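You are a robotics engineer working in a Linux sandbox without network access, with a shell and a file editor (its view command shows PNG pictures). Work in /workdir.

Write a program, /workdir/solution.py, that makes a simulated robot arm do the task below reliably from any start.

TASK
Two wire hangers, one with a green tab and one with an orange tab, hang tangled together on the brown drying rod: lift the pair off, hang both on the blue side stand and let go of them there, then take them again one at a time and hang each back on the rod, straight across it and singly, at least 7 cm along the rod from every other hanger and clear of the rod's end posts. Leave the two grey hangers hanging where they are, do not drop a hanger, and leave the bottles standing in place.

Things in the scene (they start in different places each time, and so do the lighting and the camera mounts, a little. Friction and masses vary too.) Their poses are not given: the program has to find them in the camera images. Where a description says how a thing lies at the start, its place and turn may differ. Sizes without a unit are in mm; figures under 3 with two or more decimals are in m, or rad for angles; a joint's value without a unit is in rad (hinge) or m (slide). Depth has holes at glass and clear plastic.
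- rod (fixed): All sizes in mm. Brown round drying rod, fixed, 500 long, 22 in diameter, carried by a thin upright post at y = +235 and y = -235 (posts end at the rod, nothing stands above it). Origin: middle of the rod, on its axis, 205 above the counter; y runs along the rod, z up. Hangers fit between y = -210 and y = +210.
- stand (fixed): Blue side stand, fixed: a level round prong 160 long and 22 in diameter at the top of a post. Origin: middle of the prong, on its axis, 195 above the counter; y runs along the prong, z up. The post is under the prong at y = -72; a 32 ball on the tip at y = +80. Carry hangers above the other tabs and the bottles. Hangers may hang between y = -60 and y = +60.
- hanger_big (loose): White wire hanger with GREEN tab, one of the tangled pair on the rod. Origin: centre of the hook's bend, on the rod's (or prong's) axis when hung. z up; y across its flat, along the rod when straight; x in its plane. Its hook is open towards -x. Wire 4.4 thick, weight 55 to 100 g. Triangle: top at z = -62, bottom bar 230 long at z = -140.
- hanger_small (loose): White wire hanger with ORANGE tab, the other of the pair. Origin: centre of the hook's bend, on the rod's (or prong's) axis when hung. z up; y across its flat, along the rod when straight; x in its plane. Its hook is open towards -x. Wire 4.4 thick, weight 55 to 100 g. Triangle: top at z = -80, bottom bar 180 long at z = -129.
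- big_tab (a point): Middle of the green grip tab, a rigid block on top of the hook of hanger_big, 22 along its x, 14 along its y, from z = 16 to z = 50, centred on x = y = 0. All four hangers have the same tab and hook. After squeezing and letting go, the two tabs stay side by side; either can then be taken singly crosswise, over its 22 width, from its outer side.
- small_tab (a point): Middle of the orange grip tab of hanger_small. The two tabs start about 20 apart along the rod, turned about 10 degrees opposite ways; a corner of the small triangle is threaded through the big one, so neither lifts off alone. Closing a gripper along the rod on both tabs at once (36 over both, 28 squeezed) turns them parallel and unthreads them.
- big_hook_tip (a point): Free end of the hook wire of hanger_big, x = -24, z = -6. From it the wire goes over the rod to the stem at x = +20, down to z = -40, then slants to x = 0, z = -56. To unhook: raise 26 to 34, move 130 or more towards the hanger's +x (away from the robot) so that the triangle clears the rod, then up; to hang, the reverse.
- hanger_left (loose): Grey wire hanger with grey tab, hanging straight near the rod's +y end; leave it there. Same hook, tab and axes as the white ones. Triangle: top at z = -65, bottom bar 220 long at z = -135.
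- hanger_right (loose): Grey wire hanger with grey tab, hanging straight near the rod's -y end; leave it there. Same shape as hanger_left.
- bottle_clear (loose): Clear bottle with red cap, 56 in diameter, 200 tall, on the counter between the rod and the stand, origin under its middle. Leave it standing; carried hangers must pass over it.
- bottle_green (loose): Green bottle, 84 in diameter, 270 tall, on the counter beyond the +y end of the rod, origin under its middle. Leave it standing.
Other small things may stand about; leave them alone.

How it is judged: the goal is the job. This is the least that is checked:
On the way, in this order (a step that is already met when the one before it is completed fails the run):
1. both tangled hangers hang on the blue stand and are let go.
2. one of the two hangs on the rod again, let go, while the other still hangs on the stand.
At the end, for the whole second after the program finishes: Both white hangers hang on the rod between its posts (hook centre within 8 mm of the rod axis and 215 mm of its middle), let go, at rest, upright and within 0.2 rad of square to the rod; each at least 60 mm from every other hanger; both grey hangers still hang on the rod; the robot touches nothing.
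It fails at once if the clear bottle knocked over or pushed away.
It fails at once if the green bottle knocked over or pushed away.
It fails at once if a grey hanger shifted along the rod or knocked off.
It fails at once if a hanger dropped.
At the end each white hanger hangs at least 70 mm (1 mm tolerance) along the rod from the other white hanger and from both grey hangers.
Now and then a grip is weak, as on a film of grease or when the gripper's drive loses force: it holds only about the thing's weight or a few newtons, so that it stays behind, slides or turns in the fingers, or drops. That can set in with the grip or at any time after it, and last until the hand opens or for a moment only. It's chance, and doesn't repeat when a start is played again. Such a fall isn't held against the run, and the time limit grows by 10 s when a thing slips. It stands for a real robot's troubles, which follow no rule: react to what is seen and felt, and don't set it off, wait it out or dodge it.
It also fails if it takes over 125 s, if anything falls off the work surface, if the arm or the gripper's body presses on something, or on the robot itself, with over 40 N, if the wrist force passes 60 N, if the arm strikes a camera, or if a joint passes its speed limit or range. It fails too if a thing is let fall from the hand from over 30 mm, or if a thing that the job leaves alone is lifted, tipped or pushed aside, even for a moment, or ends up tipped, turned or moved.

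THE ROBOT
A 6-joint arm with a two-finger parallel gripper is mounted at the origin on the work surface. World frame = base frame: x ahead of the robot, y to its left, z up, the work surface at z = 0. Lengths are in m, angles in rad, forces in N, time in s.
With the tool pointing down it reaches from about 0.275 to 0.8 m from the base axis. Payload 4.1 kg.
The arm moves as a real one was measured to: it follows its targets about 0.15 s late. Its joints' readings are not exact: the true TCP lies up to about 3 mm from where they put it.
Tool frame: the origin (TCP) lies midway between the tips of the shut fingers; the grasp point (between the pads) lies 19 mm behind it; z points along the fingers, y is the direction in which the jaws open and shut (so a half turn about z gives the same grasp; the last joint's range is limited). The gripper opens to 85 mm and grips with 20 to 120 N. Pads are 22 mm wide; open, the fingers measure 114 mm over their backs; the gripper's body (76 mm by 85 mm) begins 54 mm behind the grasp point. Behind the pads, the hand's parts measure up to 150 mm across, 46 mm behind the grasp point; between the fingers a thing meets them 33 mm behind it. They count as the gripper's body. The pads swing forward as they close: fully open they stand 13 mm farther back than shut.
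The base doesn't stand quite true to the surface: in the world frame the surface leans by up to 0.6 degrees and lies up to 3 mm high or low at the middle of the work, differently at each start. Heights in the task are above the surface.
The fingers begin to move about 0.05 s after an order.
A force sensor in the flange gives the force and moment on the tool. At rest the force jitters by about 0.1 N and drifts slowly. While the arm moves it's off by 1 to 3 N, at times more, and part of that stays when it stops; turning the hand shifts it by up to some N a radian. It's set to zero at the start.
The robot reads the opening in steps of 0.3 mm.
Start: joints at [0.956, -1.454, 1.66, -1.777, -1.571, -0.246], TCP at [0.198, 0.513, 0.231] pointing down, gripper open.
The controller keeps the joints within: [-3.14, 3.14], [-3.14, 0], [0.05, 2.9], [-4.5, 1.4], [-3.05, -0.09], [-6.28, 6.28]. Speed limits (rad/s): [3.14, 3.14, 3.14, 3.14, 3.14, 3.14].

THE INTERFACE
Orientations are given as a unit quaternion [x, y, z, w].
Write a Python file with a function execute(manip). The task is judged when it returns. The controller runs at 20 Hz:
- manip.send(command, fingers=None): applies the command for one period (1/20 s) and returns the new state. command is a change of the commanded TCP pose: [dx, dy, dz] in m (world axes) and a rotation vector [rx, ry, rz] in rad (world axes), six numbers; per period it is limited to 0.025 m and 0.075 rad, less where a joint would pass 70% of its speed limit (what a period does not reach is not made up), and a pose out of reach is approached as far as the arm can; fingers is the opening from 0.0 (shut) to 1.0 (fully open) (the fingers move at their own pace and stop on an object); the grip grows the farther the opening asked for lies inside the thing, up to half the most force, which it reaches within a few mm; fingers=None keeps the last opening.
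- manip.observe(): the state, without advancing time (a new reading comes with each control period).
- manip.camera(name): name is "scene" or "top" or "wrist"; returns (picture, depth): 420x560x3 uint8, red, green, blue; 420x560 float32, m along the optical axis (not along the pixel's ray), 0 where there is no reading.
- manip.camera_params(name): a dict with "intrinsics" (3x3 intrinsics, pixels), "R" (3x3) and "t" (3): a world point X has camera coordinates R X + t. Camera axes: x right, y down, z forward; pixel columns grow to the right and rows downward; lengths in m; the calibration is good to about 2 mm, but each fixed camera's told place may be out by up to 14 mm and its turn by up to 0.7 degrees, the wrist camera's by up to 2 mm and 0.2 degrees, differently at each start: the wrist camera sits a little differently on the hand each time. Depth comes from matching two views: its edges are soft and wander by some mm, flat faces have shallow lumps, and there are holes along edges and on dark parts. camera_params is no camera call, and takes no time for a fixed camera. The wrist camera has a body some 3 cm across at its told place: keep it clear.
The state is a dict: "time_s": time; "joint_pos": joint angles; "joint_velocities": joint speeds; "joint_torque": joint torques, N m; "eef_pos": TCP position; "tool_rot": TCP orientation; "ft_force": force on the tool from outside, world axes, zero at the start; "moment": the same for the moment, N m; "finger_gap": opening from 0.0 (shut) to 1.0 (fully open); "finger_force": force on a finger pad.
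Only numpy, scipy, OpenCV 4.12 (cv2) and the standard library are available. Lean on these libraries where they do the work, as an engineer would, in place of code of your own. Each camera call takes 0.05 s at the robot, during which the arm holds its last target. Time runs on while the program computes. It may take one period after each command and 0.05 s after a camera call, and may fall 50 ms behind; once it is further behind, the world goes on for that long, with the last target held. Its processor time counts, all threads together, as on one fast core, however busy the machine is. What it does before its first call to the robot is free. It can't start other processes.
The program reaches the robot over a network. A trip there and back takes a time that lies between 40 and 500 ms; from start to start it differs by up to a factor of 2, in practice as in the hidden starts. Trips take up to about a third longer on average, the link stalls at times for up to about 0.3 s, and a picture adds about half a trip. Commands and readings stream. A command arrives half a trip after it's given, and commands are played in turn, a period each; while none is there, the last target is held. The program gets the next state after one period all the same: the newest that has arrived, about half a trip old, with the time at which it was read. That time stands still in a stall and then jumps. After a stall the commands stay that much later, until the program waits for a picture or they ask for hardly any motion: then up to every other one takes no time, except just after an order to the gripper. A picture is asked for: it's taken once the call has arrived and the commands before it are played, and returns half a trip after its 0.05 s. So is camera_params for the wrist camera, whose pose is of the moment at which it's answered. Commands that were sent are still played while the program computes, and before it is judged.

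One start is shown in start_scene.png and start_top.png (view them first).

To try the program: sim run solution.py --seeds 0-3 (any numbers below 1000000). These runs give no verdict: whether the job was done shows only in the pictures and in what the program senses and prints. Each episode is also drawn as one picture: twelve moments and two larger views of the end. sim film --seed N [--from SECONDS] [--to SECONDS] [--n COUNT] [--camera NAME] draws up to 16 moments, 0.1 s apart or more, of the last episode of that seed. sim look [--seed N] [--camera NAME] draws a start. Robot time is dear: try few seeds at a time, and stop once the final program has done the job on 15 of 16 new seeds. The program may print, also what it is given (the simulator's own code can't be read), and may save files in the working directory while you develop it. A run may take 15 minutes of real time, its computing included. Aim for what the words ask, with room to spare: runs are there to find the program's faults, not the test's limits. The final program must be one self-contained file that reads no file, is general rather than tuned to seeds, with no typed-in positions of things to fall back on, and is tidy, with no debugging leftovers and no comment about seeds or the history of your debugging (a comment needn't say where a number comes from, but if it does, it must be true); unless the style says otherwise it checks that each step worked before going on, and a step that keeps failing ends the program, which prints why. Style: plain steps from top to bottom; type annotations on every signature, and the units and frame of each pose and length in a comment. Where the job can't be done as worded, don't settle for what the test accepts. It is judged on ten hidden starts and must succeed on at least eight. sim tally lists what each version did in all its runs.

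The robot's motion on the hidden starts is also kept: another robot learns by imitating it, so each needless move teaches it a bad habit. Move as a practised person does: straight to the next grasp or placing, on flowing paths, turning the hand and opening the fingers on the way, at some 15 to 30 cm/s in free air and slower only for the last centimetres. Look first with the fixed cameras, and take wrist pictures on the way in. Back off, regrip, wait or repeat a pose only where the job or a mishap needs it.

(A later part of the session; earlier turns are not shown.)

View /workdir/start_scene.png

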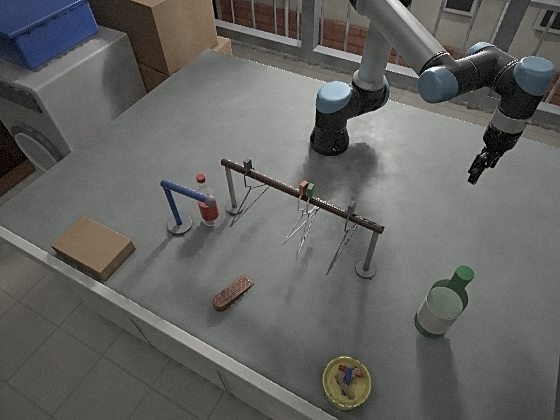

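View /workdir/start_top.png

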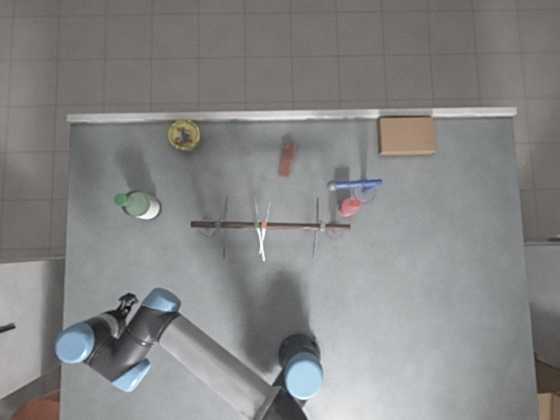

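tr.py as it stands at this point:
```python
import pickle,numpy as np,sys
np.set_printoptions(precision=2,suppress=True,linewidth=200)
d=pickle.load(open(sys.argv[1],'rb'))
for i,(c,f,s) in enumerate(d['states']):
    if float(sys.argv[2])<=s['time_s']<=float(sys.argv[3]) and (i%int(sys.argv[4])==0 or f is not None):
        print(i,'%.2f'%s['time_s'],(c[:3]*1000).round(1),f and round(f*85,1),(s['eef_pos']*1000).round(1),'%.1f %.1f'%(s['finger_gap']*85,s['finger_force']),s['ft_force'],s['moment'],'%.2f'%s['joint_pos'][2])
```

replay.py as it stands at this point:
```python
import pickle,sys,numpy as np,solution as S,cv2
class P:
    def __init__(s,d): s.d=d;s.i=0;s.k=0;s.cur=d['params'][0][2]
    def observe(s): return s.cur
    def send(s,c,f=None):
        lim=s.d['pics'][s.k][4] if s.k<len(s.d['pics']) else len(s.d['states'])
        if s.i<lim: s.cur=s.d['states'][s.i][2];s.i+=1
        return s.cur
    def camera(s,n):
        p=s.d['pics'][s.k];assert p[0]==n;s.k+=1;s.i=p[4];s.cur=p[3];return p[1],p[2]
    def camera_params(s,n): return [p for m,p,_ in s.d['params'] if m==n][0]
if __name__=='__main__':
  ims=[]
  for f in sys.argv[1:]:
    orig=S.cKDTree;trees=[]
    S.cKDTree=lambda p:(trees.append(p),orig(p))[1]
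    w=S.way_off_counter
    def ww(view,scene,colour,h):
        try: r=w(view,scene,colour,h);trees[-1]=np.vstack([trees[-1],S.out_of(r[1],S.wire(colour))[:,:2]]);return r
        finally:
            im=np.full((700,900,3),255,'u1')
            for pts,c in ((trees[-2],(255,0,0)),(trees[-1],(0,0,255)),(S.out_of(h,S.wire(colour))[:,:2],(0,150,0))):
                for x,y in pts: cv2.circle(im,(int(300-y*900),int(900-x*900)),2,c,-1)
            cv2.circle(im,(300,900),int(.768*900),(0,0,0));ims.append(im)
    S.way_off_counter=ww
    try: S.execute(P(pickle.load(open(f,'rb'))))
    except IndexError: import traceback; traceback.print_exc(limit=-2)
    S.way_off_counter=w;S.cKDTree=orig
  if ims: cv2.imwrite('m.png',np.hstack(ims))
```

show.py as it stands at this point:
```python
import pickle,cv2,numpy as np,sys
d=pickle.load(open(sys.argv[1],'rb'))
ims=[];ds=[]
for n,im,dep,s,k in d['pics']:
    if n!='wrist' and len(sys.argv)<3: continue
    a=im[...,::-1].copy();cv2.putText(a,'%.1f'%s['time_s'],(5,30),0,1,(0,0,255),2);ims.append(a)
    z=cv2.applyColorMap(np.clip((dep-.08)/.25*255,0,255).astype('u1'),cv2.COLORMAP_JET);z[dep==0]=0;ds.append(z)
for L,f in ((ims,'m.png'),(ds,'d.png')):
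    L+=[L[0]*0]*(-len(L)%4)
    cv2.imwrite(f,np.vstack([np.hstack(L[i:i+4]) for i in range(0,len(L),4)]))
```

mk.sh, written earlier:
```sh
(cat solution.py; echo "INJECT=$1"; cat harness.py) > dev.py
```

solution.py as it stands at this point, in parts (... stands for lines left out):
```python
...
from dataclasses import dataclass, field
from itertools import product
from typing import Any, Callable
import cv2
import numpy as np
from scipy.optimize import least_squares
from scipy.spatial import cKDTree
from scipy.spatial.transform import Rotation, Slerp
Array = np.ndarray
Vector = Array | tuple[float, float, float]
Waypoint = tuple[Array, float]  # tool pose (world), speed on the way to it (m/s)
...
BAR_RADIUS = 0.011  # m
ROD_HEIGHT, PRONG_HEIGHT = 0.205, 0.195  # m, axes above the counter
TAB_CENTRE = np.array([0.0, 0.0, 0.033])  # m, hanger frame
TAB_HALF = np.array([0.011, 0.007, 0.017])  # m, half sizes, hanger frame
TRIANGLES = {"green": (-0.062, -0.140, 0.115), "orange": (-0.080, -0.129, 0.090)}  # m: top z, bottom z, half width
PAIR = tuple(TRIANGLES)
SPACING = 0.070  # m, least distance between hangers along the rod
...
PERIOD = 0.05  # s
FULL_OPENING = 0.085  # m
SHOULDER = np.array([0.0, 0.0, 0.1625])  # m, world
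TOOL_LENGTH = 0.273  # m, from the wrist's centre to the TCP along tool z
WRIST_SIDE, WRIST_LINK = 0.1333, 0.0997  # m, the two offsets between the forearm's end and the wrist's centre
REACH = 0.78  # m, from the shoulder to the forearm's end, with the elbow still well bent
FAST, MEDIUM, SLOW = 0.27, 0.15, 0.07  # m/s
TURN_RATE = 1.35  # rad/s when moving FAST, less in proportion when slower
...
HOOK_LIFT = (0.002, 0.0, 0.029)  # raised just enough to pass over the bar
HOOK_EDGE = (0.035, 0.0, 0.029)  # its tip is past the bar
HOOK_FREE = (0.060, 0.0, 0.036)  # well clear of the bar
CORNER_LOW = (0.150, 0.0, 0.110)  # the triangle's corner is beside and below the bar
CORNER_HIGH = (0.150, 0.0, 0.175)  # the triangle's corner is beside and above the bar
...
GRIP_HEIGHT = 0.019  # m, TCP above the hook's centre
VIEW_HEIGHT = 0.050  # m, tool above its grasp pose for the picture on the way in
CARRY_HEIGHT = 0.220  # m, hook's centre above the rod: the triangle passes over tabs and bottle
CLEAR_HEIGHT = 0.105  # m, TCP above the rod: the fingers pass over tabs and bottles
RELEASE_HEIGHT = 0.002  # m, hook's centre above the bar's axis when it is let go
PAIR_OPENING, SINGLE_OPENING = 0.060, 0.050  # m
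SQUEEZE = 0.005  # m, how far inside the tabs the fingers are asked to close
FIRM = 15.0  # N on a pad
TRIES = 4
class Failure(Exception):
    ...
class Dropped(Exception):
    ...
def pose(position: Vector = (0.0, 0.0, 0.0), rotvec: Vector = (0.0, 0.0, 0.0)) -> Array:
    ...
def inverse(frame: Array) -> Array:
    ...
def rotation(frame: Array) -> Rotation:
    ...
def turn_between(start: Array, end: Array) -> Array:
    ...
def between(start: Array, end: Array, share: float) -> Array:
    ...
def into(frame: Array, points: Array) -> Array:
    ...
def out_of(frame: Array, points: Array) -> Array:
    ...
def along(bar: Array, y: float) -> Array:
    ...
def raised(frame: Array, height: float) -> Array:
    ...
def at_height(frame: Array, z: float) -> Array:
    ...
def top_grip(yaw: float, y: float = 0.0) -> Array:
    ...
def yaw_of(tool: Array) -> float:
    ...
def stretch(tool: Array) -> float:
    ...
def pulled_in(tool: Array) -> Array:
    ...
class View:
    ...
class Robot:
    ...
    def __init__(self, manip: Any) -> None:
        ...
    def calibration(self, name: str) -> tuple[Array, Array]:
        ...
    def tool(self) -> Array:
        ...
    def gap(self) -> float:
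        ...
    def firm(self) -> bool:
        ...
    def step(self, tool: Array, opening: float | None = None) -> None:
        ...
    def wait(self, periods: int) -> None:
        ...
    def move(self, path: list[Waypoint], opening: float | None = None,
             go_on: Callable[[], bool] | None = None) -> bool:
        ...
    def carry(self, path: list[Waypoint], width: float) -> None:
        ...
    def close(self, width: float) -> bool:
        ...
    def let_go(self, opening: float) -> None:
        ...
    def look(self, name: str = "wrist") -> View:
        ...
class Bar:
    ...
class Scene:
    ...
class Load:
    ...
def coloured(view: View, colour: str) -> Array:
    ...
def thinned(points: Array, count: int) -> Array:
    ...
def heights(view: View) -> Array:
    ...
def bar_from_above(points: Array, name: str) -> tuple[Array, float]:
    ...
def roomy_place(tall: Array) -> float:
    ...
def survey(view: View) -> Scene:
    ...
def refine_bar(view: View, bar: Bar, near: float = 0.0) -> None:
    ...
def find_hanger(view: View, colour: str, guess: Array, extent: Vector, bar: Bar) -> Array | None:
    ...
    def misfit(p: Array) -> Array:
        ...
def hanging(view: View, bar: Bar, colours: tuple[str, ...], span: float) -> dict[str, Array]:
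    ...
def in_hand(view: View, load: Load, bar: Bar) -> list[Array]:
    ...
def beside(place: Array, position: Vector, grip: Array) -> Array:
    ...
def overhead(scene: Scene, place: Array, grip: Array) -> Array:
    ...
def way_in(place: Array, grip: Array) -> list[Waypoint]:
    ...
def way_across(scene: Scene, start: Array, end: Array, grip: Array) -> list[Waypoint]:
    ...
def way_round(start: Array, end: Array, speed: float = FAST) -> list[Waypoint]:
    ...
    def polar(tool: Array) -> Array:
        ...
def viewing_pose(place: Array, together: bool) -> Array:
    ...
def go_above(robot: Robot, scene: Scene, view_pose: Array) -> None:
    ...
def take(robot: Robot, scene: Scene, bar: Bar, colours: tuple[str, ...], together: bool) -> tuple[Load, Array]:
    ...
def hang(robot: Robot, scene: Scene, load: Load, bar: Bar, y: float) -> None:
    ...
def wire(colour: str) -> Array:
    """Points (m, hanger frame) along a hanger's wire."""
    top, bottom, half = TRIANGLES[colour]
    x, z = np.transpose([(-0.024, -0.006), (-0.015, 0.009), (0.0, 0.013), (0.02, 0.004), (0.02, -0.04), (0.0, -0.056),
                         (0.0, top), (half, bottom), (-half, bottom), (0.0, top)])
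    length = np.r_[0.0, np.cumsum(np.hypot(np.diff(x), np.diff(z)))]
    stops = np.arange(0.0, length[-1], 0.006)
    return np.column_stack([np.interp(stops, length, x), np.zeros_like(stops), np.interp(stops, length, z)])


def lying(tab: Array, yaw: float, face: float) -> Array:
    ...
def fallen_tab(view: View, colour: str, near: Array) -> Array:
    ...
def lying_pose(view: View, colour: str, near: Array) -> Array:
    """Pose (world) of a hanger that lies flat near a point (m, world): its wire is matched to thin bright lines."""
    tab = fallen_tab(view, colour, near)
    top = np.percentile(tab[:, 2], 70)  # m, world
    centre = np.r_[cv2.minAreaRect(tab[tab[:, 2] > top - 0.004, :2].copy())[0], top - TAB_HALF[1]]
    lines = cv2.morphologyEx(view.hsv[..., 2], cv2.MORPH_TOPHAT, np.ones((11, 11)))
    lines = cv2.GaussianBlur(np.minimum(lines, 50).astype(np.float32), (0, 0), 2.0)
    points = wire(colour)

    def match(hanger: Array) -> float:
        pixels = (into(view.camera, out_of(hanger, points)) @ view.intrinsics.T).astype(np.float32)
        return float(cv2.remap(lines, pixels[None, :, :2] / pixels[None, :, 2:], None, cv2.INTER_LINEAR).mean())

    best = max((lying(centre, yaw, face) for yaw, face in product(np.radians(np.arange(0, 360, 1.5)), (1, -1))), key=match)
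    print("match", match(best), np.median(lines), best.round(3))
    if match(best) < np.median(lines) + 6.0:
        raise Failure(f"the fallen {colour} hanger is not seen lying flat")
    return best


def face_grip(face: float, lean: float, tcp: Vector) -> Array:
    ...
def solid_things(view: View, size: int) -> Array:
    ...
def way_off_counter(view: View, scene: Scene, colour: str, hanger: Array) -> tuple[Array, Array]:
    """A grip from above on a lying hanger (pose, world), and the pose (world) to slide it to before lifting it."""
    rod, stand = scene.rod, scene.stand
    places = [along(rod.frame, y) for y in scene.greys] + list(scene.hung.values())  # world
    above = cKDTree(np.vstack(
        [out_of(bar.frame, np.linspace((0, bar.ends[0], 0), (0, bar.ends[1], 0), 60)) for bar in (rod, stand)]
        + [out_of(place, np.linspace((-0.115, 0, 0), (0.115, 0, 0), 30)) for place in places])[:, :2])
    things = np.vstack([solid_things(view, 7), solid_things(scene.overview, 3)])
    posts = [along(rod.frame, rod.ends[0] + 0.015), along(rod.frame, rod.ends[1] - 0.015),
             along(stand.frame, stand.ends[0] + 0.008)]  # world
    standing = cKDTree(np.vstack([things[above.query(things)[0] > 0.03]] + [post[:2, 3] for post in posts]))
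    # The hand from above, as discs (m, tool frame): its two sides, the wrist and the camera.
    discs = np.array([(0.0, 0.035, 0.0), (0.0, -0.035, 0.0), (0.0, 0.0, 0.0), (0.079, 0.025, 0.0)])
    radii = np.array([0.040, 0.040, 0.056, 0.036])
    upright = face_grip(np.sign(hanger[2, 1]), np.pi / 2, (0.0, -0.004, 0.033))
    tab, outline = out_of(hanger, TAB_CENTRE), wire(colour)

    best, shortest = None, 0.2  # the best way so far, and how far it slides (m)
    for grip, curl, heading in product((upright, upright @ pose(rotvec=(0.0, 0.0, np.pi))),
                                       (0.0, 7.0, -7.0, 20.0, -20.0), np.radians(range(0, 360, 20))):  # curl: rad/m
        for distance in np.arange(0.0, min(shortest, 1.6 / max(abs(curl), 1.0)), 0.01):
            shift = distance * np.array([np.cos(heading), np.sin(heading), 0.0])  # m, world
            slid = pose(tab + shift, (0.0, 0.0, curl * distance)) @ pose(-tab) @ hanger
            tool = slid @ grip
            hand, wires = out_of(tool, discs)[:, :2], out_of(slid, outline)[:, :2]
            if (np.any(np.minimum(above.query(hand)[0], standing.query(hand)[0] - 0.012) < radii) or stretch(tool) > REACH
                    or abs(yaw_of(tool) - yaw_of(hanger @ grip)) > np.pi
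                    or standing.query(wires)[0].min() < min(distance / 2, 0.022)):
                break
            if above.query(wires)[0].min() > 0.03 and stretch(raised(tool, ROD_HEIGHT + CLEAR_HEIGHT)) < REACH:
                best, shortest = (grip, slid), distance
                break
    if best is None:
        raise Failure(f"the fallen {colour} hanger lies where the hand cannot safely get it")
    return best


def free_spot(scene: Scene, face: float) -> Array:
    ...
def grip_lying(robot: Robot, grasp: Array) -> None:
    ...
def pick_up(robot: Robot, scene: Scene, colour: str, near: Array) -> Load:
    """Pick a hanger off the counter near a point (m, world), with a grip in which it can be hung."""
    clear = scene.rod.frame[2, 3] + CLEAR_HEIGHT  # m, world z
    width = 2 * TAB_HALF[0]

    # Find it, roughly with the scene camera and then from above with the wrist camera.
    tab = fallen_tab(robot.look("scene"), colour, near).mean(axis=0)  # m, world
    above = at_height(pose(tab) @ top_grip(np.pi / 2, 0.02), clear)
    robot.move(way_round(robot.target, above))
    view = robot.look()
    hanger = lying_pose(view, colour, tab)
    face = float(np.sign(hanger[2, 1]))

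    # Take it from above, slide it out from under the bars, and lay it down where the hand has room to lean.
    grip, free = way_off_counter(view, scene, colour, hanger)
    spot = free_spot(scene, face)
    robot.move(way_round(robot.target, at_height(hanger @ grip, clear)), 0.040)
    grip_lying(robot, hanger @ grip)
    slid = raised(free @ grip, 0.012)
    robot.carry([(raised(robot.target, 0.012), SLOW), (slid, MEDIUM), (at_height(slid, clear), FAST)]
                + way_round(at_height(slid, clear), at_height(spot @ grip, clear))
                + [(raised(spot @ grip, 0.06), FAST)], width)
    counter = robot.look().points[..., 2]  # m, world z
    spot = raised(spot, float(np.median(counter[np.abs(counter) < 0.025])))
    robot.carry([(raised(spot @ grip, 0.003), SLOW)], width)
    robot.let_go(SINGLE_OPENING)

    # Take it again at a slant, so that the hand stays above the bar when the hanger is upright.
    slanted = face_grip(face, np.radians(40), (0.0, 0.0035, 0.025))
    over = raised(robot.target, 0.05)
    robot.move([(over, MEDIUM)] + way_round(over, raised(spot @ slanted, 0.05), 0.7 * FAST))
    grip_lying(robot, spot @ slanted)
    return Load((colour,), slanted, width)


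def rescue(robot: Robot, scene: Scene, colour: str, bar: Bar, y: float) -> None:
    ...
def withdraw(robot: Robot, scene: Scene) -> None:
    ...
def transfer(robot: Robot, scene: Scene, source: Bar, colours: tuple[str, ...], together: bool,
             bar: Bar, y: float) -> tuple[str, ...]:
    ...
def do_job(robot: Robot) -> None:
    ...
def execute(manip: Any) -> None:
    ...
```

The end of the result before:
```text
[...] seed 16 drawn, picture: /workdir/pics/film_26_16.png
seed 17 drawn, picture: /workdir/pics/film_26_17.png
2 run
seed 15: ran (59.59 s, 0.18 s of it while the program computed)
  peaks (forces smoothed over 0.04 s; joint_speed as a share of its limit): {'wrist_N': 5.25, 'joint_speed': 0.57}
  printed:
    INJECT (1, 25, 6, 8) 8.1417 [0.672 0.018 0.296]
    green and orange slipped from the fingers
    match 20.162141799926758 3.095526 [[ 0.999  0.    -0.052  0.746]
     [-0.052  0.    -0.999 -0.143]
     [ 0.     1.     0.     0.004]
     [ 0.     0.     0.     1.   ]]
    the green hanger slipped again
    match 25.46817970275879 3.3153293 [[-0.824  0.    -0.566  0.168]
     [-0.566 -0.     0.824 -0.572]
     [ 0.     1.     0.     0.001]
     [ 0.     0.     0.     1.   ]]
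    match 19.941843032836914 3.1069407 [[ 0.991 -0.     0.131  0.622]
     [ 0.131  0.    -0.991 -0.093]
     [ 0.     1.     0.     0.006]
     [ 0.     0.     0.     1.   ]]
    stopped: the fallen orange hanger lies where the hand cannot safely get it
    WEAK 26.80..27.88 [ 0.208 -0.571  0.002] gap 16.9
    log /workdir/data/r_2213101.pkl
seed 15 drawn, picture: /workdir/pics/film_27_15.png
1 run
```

```bash
cd /workdir; python3 tr.py data/r_2213101.pkl 22 29 3;python3 replay.py data/r_2205488.pkl data/r_2205686.pkl >/dev/null 2>&1; cp m.png m2.png; python3 show.py data/r_2213101.pkl
```

View /workdir/m.png

View /workdir/m2.png

View /workdir/pics/film_27_15.png

```text
375 22.00 [ 0.   0.  -3.5] None [ 205.2 -563.8   62.5] 20.1 60.5 [-0.15 -4.48  0.42] [ 0.17 -0.01 -0.11] 1.78
378 22.12 [ 0.   0.  -3.5] None [ 205.2 -563.8   60. ] 20.1 60.5 [-0.56 -5.02  0.53] [ 0.17 -0.02 -0.12] 1.78
381 22.29 [ 0.   0.  -3.5] None [ 205.2 -563.8   50.8] 20.1 60.5 [ 0.01 -4.23  0.59] [ 0.18 -0.   -0.13] 1.79
384 22.44 [ 0.   0.  -3.5] None [ 205.2 -563.8   41. ] 20.1 60.5 [ 0.13 -4.45  0.54] [ 0.15 -0.02 -0.11] 1.80
387 22.59 [ 0.   0.  -2.9] None [ 205.2 -563.8   30.6] 20.1 60.5 [ 0.2  -5.06  0.02] [ 0.18 -0.01 -0.12] 1.81
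390 22.74 [ 0.   0.  -0.8] None [ 205.2 -563.8   20.1] 20.1 60.5 [-0.88 -4.47 -0.72] [ 0.17 -0.01 -0.12] 1.82
393 22.90 [0. 0. 0.] None [ 205.2 -563.8    9.2] 20.1 60.5 [ 0.09 -4.24  0.26] [ 0.16 -0.02 -0.11] 1.83
396 23.03 [0. 0. 0.] 50.0 [ 205.2 -563.7    1.9] 20.1 60.5 [-0.61 -3.7   0.04] [ 0.17 -0.02 -0.12] 1.83
399 23.20 [0. 0. 0.] None [ 205.2 -563.7   -1.9] 20.1 60.5 [-0.41 -4.49  0.06] [ 0.17 -0.02 -0.11] 1.84
402 23.34 [0.  0.  2.1] None [ 205.2 -563.7   -2.4] 23.6 0.0 [-0.71 -4.48  0.65] [ 0.11 -0.05 -0.12] 1.84
405 23.48 [0.  0.  6.6] None [ 205.2 -563.8   -2.4] 43.0 0.0 [-0.65 -4.7   0.64] [ 0.11 -0.05 -0.12] 1.84
408 23.61 [ 0.  -0.1  6.2] None [ 205.2 -563.8   -2.2] 50.0 0.0 [-0.42 -4.37  0.21] [ 0.12 -0.04 -0.12] 1.84
411 23.75 [ 0.1 -0.3  1.9] None [ 205.2 -563.7    2.2] 50.0 0.0 [-0.75 -4.72  0.11] [ 0.12 -0.02 -0.11] 1.83
414 23.95 [ 0.1 -0.4  0.2] None [ 205.2 -563.9   23.5] 50.0 0.0 [-0.77 -4.03  0.19] [ 0.1  -0.03 -0.12] 1.82
417 24.10 [ 0.1 -0.4  0.2] None [ 205.4 -564.7   40. ] 50.0 0.0 [-0.2  -4.98  0.66] [ 0.1  -0.02 -0.11] 1.84
420 24.25 [ 0.1 -0.4  0.2] None [ 205.8 -565.8   46.6] 50.0 0.0 [-0.64 -4.51  0.21] [ 0.31  0.04 -0.1 ] 1.92
423 24.38 [ 0.1 -0.4  0.2] None [ 206.2 -567.    47.9] 50.0 0.0 [-0.93 -4.09  1.28] [ 0.51  0.09 -0.11] 2.01
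426 24.54 [ 0.1 -0.4  0.2] None [ 206.6 -568.5   48.5] 50.0 0.0 [-0.07 -4.31  0.75] [ 0.75  0.19 -0.09] 2.13
429 24.68 [ 0.  -0.1  0.1] None [ 207.  -569.8   49.1] 50.0 0.0 [-0.04 -3.8   1.56] [ 0.91  0.24 -0.07] 2.21
432 24.82 [ 0. -0.  0.] None [ 207.4 -571.1   49.8] 50.0 0.0 [-0.67 -4.32  1.19] [ 1.12  0.3  -0.07] 2.29
435 25.00 [ 0.   0.  -2.2] None [ 207.7 -571.6   50.6] 50.0 0.0 [-0.4  -3.29  2.07] [ 1.32  0.38 -0.05] 2.35
438 25.15 [-0.   0.  -4.3] None [ 207.8 -571.3   51.3] 50.0 0.0 [-0.99 -3.77  2.  ] [ 1.36  0.38 -0.04] 2.37
441 25.27 [ 0.   0.  -3.5] None [ 207.9 -571.4   51.3] 50.0 0.0 [-0.35 -3.16  2.4 ] [ 1.3   0.37 -0.03] 2.37
444 25.43 [ 0.   0.  -3.5] None [ 208.  -571.4   45.5] 50.0 0.0 [-0.72 -3.12  3.37] [ 1.29  0.36 -0.05] 2.37
447 25.60 [ 0.   0.  -2.6] None [ 207.9 -571.4   33.2] 50.0 0.0 [-0.5  -3.82  2.12] [ 1.33  0.37 -0.04] 2.37
450 25.74 [ 0.   0.  -0.5] None [ 207.9 -571.4   22.9] 50.0 0.0 [-0.99 -3.79  1.88] [ 1.33  0.36 -0.03] 2.36
453 25.90 [0. 0. 0.] None [ 207.9 -571.4   12.1] 50.0 0.0 [-1.17 -3.49  2.66] [ 1.34  0.36 -0.03] 2.36
456 26.04 [0. 0. 0.] 17.0 [ 207.9 -571.3    5.1] 50.0 0.0 [-0.61 -3.32  2.6 ] [ 1.35  0.38 -0.03] 2.36
459 26.19 [0. 0. 0.] None [ 207.9 -571.3    2.5] 50.0 0.0 [-0.78 -3.56  2.16] [ 1.34  0.37 -0.04] 2.36
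462 26.32 [0. 0. 0.] None [ 207.9 -571.3    2.1] 48.7 0.0 [-0.71 -3.38  2.21] [ 1.31  0.37 -0.03] 2.36
465 26.48 [0. 0. 0.] None [ 207.9 -571.3    2.1] 26.8 0.0 [-0.66 -3.46  2.43] [ 1.32  0.37 -0.02] 2.36
468 26.64 [0.  0.  0.4] None [ 208.  -571.4    2.2] 19.7 58.7 [-0.66 -3.21  3.79] [ 1.11  0.26 -0.03] 2.35
471 26.80 [0.  0.  2.5] None [ 207.9 -571.4    2.2] 21.0 29.2 [-0.75 -3.64  2.96] [ 1.21  0.32 -0.04] 2.35
474 26.95 [0.  0.  5.2] None [ 207.9 -571.3    2.2] 21.0 23.1 [-0.62 -3.63  2.37] [ 1.35  0.35 -0.03] 2.36
477 27.09 [ 0.   0.  11.1] None [ 207.9 -571.3    3.7] 21.0 22.9 [-1.23 -3.53  1.91] [ 1.44  0.37 -0.03] 2.36
480 27.25 [ 0.   0.  13.5] None [ 207.9 -571.3   11. ] 21.0 22.1 [-0.79 -3.24  1.24] [ 1.42  0.4  -0.03] 2.36
483 27.38 [ 0.   0.  13.5] None [ 207.9 -571.4   24.7] 21.0 20.6 [-0.5  -3.46  0.87] [ 1.48  0.43 -0.04] 2.36
486 27.53 [ 0.   0.  13.5] None [ 207.9 -571.8   54. ] 21.0 16.8 [-0.76 -3.16  0.64] [ 1.42  0.39 -0.04] 2.37
489 27.69 [ 0.   0.  13.5] None [ 207.9 -572.1   94.4] 18.2 22.4 [-1.18 -3.31  1.11] [ 1.38  0.4  -0.05] 2.36
492 27.81 [ 0.  -0.   3.4] None [ 208.  -572.2  125.2] 16.9 0.0 [-0.77 -4.06  2.18] [ 1.32  0.36 -0.04] 2.35
493 27.88 [0.  0.  0.2] 50.0 [ 207.9 -572.2  144.4] 16.9 0.0 [-0.46 -3.86  2.09] [ 1.33  0.38 -0.03] 2.34
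495 27.99 [0.  0.  2.1] None [ 208.  -572.1  169.6] 16.9 0.0 [-0.96 -3.45  2.63] [ 1.32  0.36 -0.04] 2.32
498 28.14 [0.  0.  6.6] None [ 208.  -572.   200.4] 16.9 0.0 [-1.22 -3.2   1.44] [ 1.25  0.37 -0.04] 2.29
501 28.25 [0.  0.  7.5] None [ 208.  -571.8  219. ] 19.4 0.0 [-1.15 -2.81  3.04] [ 1.2   0.32 -0.04] 2.27
504 28.45 [0.  0.  7.1] None [ 207.9 -571.4  231.4] 48.7 0.0 [-0.62 -4.44  1.38] [ 1.39  0.39 -0.04] 2.25
507 28.59 [0.  0.  3.2] None [ 207.9 -571.4  244.6] 50.0 0.0 [-0.85 -3.21  1.98] [ 1.35  0.39 -0.05] 2.23
510 28.74 [0.  0.  0.1] None [ 207.9 -571.6  265.3] 50.0 0.0 [-1.28 -3.36  2.15] [ 1.34  0.37 -0.04] 2.20
```

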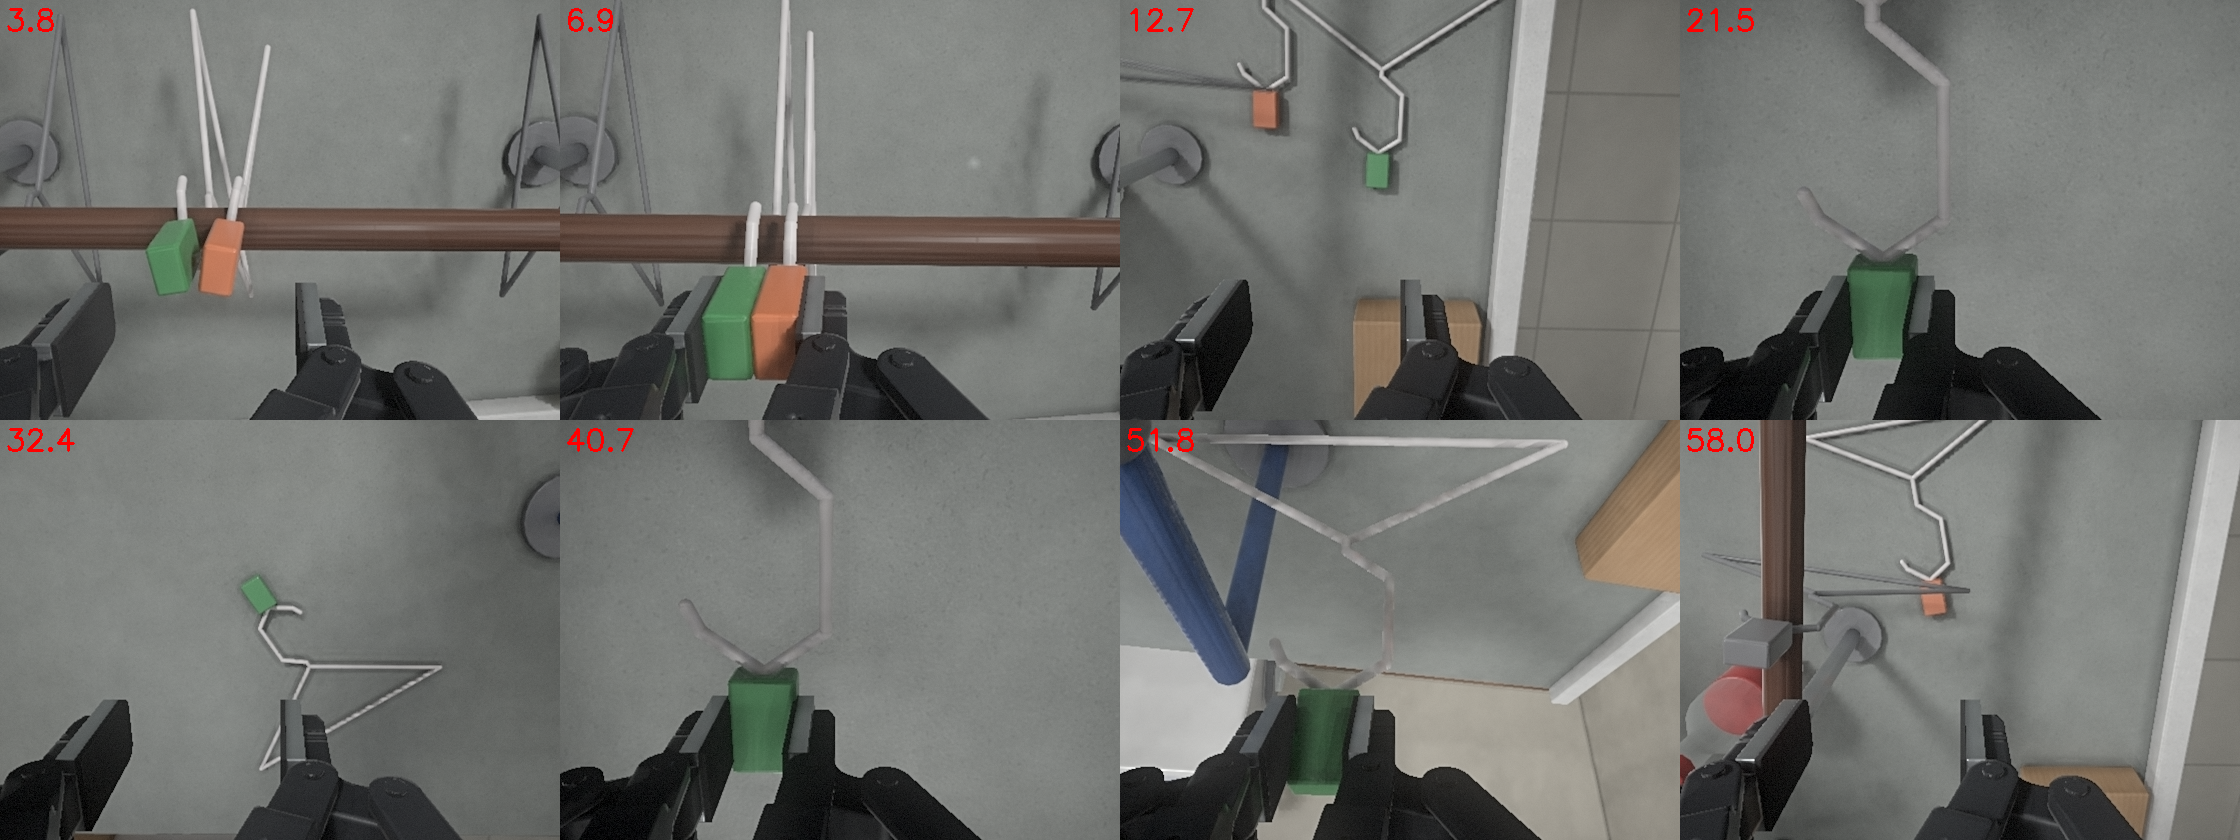

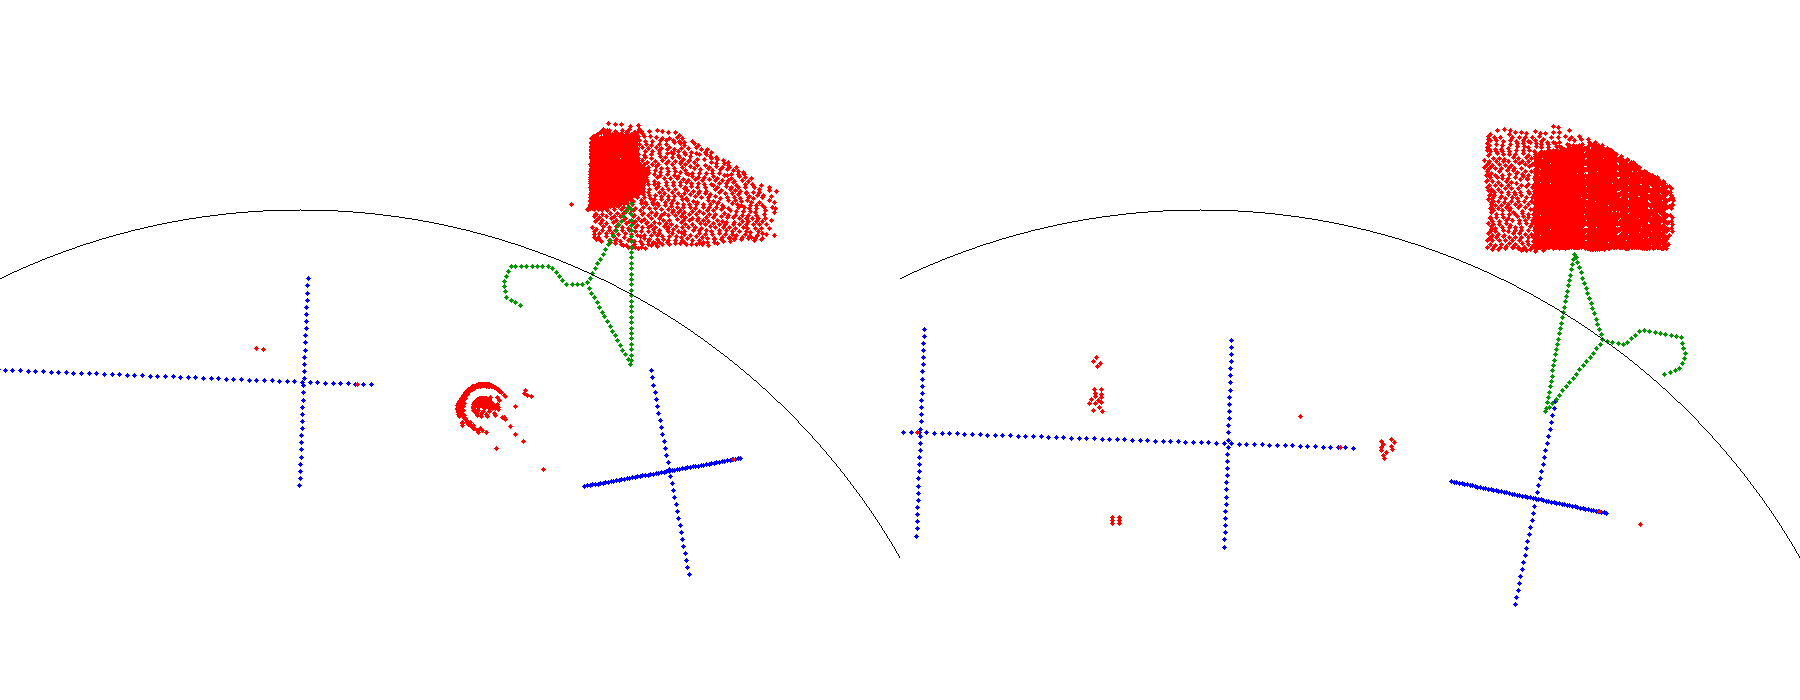

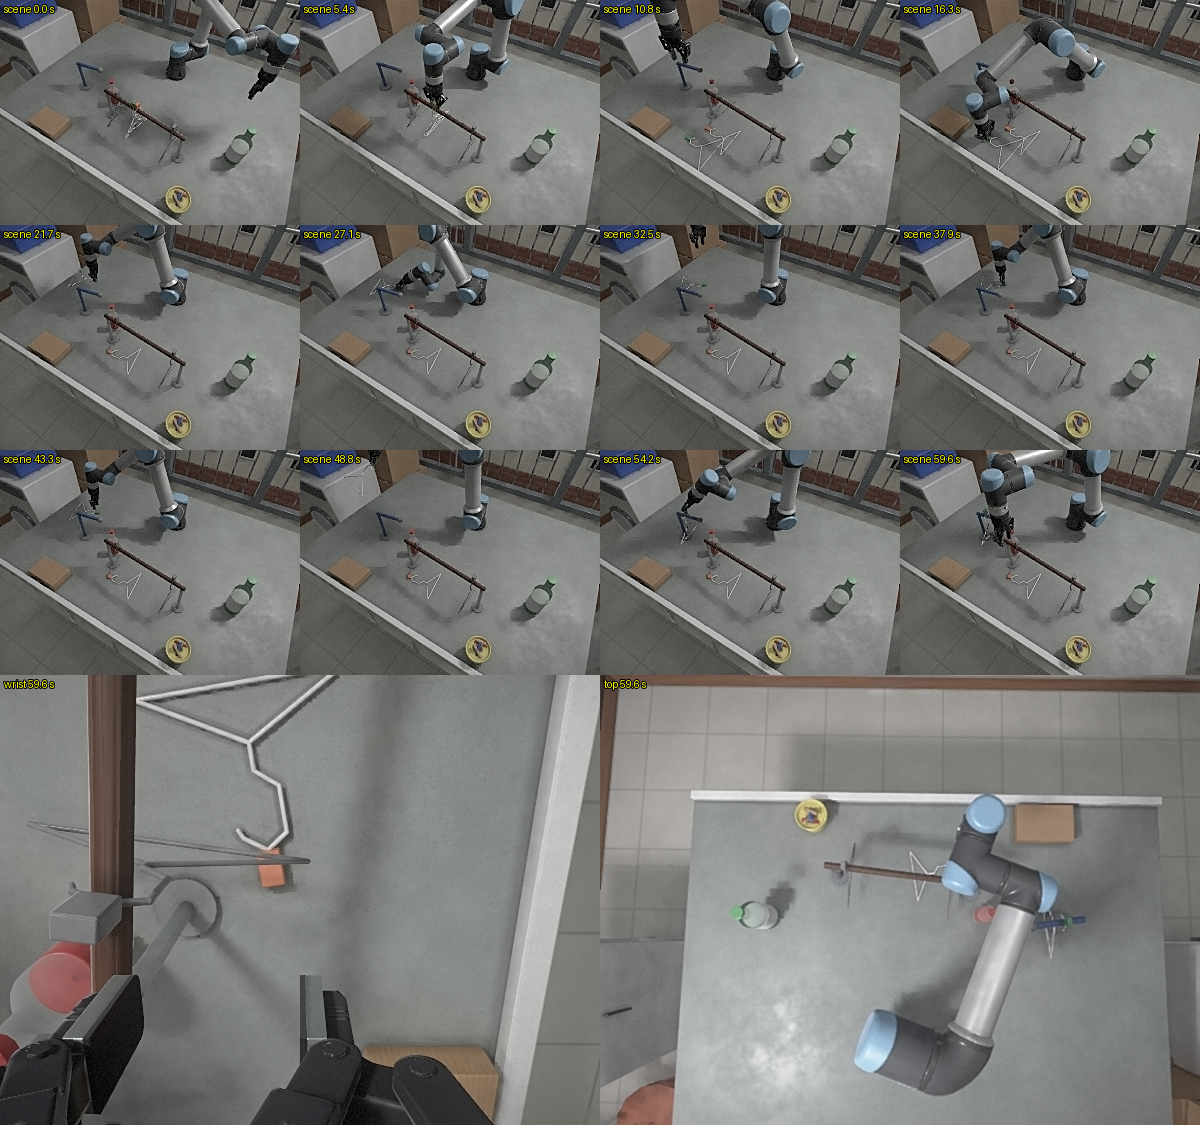

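```bash
cd /workdir; python3 - <<'E'
s=open('solution.py').read()
def rep(a,b):
    global s
    assert s.count(a)==1,a
    s=s.replace(a,b)
rep("or standing.query(wires)[0].min() < min(distance / 2, 0.022)):","or np.sum(standing.query(wires)[0] < 0.02) > touching):")
rep("    best, shortest = None, 0.2 ","    touching = np.sum(standing.query(out_of(hanger, outline)[:, :2])[0] < 0.02)  # it may have fallen against a thing\n\n    best, shortest = None, 0.3 ")
rep("wire(colour)\n\n    touching","wire(colour)\n    touching")
rep("(0.0, 0.0035, 0.025)","(0.0, 0.0025, 0.024)")
rep("(0.0, 7.0, -7.0, 20.0, -20.0)","(0.0, 5.0, -5.0, 15.0, -15.0)")
rep("[(-0.024, -0.006), (-0.015, 0.009), (0.0, 0.013), (0.02, 0.004), (0.02, -0.04), (0.0, -0.056),\n                         (0.0, top),","[(-0.024, -0.006), (-0.02, 0.003), (0.0, 0.015), (0.02, 0.003), (0.02, -0.04), (0.0, -0.056),\n                         (0.0, top),")
rep('''    print("match", match(best), np.median(lines), best.round(3))\n''','')
open('solution.py','w').write(s)
E
time python3 replay.py data/r_2205488.pkl data/r_2205686.pkl data/r_2192046.pkl 2>&1 | grep stop;  sh mk.sh "[(2,20,6,8)]"; sim run dev.py --seeds 16-17
```

```text
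stopped: no firm grip on the fallen hanger in 4 tries
stopped: no firm grip on the fallen hanger in 4 tries
stopped: the fallen orange hanger lies where the hand cannot safely get it
seed 16: ran (68.29 s, 0.23 s of it while the program computed)
  peaks (forces smoothed over 0.04 s; joint_speed as a share of its limit): {'wrist_N': 9.05, 'joint_speed': 0.56}
  printed:
    INJECT (2, 20, 6, 8) 19.8167 [ 0.524 -0.38   0.258]
    orange slipped from the fingers
    done: both hangers hang singly on the rod
    WEAK 20.22..20.27 [ 0.596 -0.368  0.312] gap 22.9
    log /workdir/data/r_2224516.pkl
seed 17: ran (69.92 s, 0.28 s of it while the program computed)
  peaks (forces smoothed over 0.04 s; joint_speed as a share of its limit): {'wrist_N': 6.49, 'joint_speed': 0.51}
  printed:
    INJECT (2, 20, 6, 8) 18.4583 [ 0.51  -0.363  0.256]
    orange slipped from the fingers
    done: both hangers hang singly on the rod
    WEAK 18.82..18.90 [ 0.578 -0.377  0.311] gap 22.9
    log /workdir/data/r_2224509.pkl
seed 16 drawn, picture: /workdir/pics/film_29_16.png
seed 17 drawn, picture: /workdir/pics/film_29_17.png
2 run

real	0m3.068s
user	0m3.540s
sys	0m0.177s
```

View /workdir/pics/film_29_17.png

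```bash
cd /workdir; sim tally | tail -3; python3 - <<'E'
import pickle
for f in (2224516,2224509):
    d=pickle.load(open('data/r_%d.pkl'%f,'rb'));print([(round(p[3]['time_s'],1),p[4]) for p in d['pics']],[(i,round(s[1]*85)) for i,s in enumerate(d['states']) if s[1] is not None])
E
python3 show.py data/r_2224516.pkl
```

View /workdir/m.png

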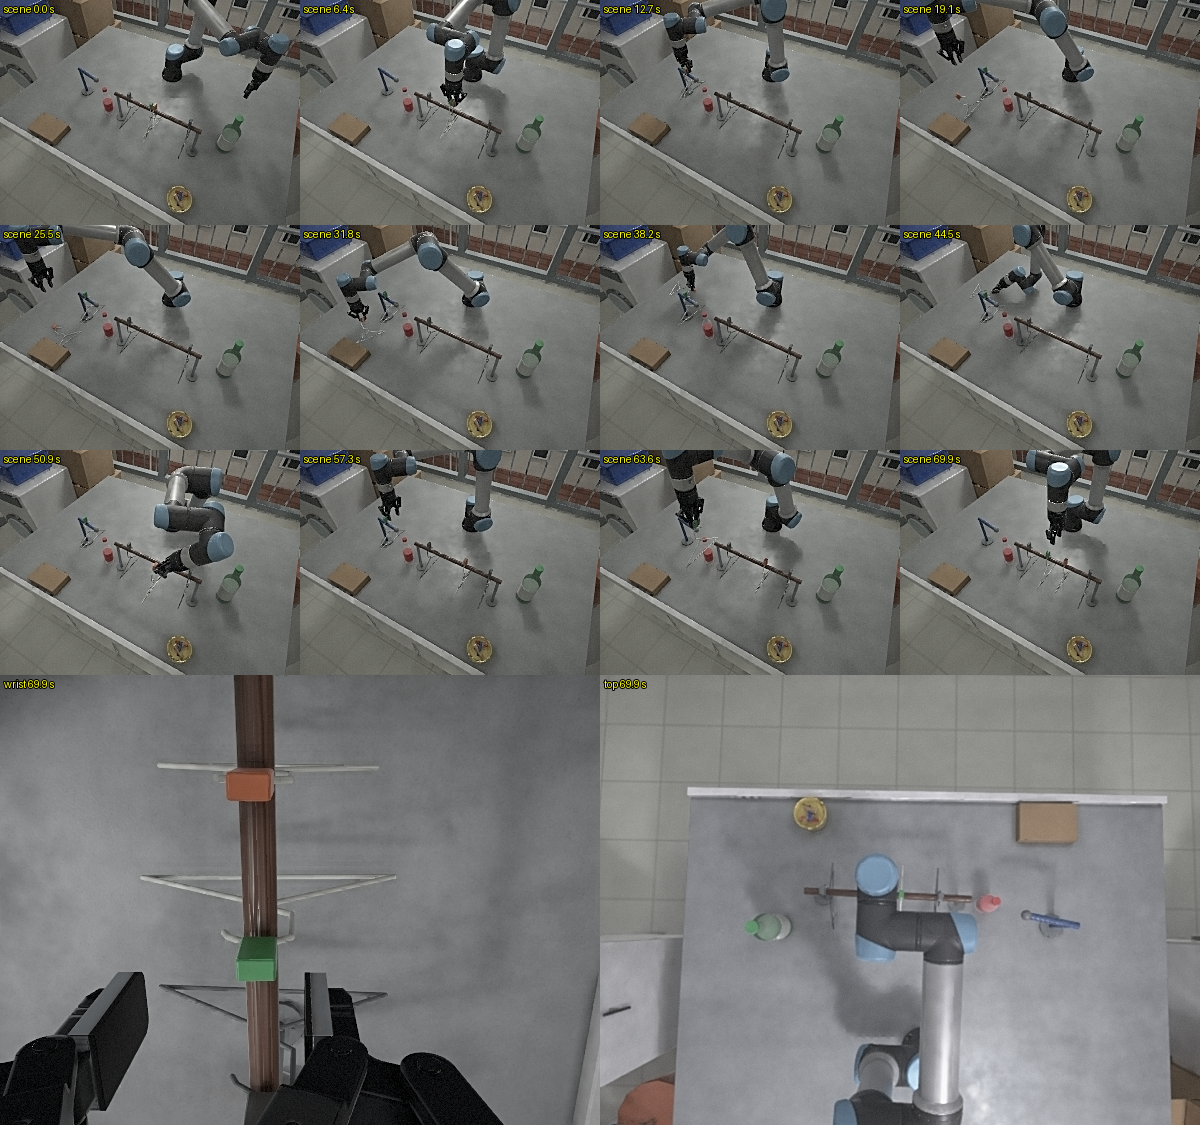

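```text
version 10, dev.py: 1 runs, on seeds 15; peak wrist force 5 N, highest fall 172 mm, largest shift of a thing to be left alone 6 mm
version 11, dev.py: 2 runs, on seeds 16-17; peak wrist force 9 N, highest fall 119 mm, largest shift of a thing to be left alone 0 mm
The program as it stands hasn't run.
[(0.7, 0), (3.8, 52), (6.8, 102), (11.7, 190), (15.9, 262), (18.9, 312), (22.1, 366), (23.8, 389), (34.8, 597), (47.1, 831), (55.6, 989), (58.6, 1039), (63.5, 1126), (66.7, 1181)] [(0, 60), (71, 23), (219, 50), (281, 17), (331, 23), (339, 17), (350, 50), (358, 50), (389, 40), (485, 17), (622, 50), (682, 17), (860, 50), (1008, 17), (1154, 50)]
[(0.5, 0), (3.3, 48), (6.2, 97), (10.8, 182), (14.7, 253), (17.5, 301), (22.1, 384), (23.1, 398), (24.8, 423), (37.1, 657), (51.6, 937), (57.9, 1052), (60.7, 1100), (65.3, 1184), (68.5, 1239)] [(0, 60), (67, 23), (210, 50), (272, 17), (320, 23), (328, 17), (338, 50), (346, 60), (384, 50), (423, 40), (523, 17), (684, 50), (794, 17), (966, 50), (1071, 17), (1212, 50)]
```

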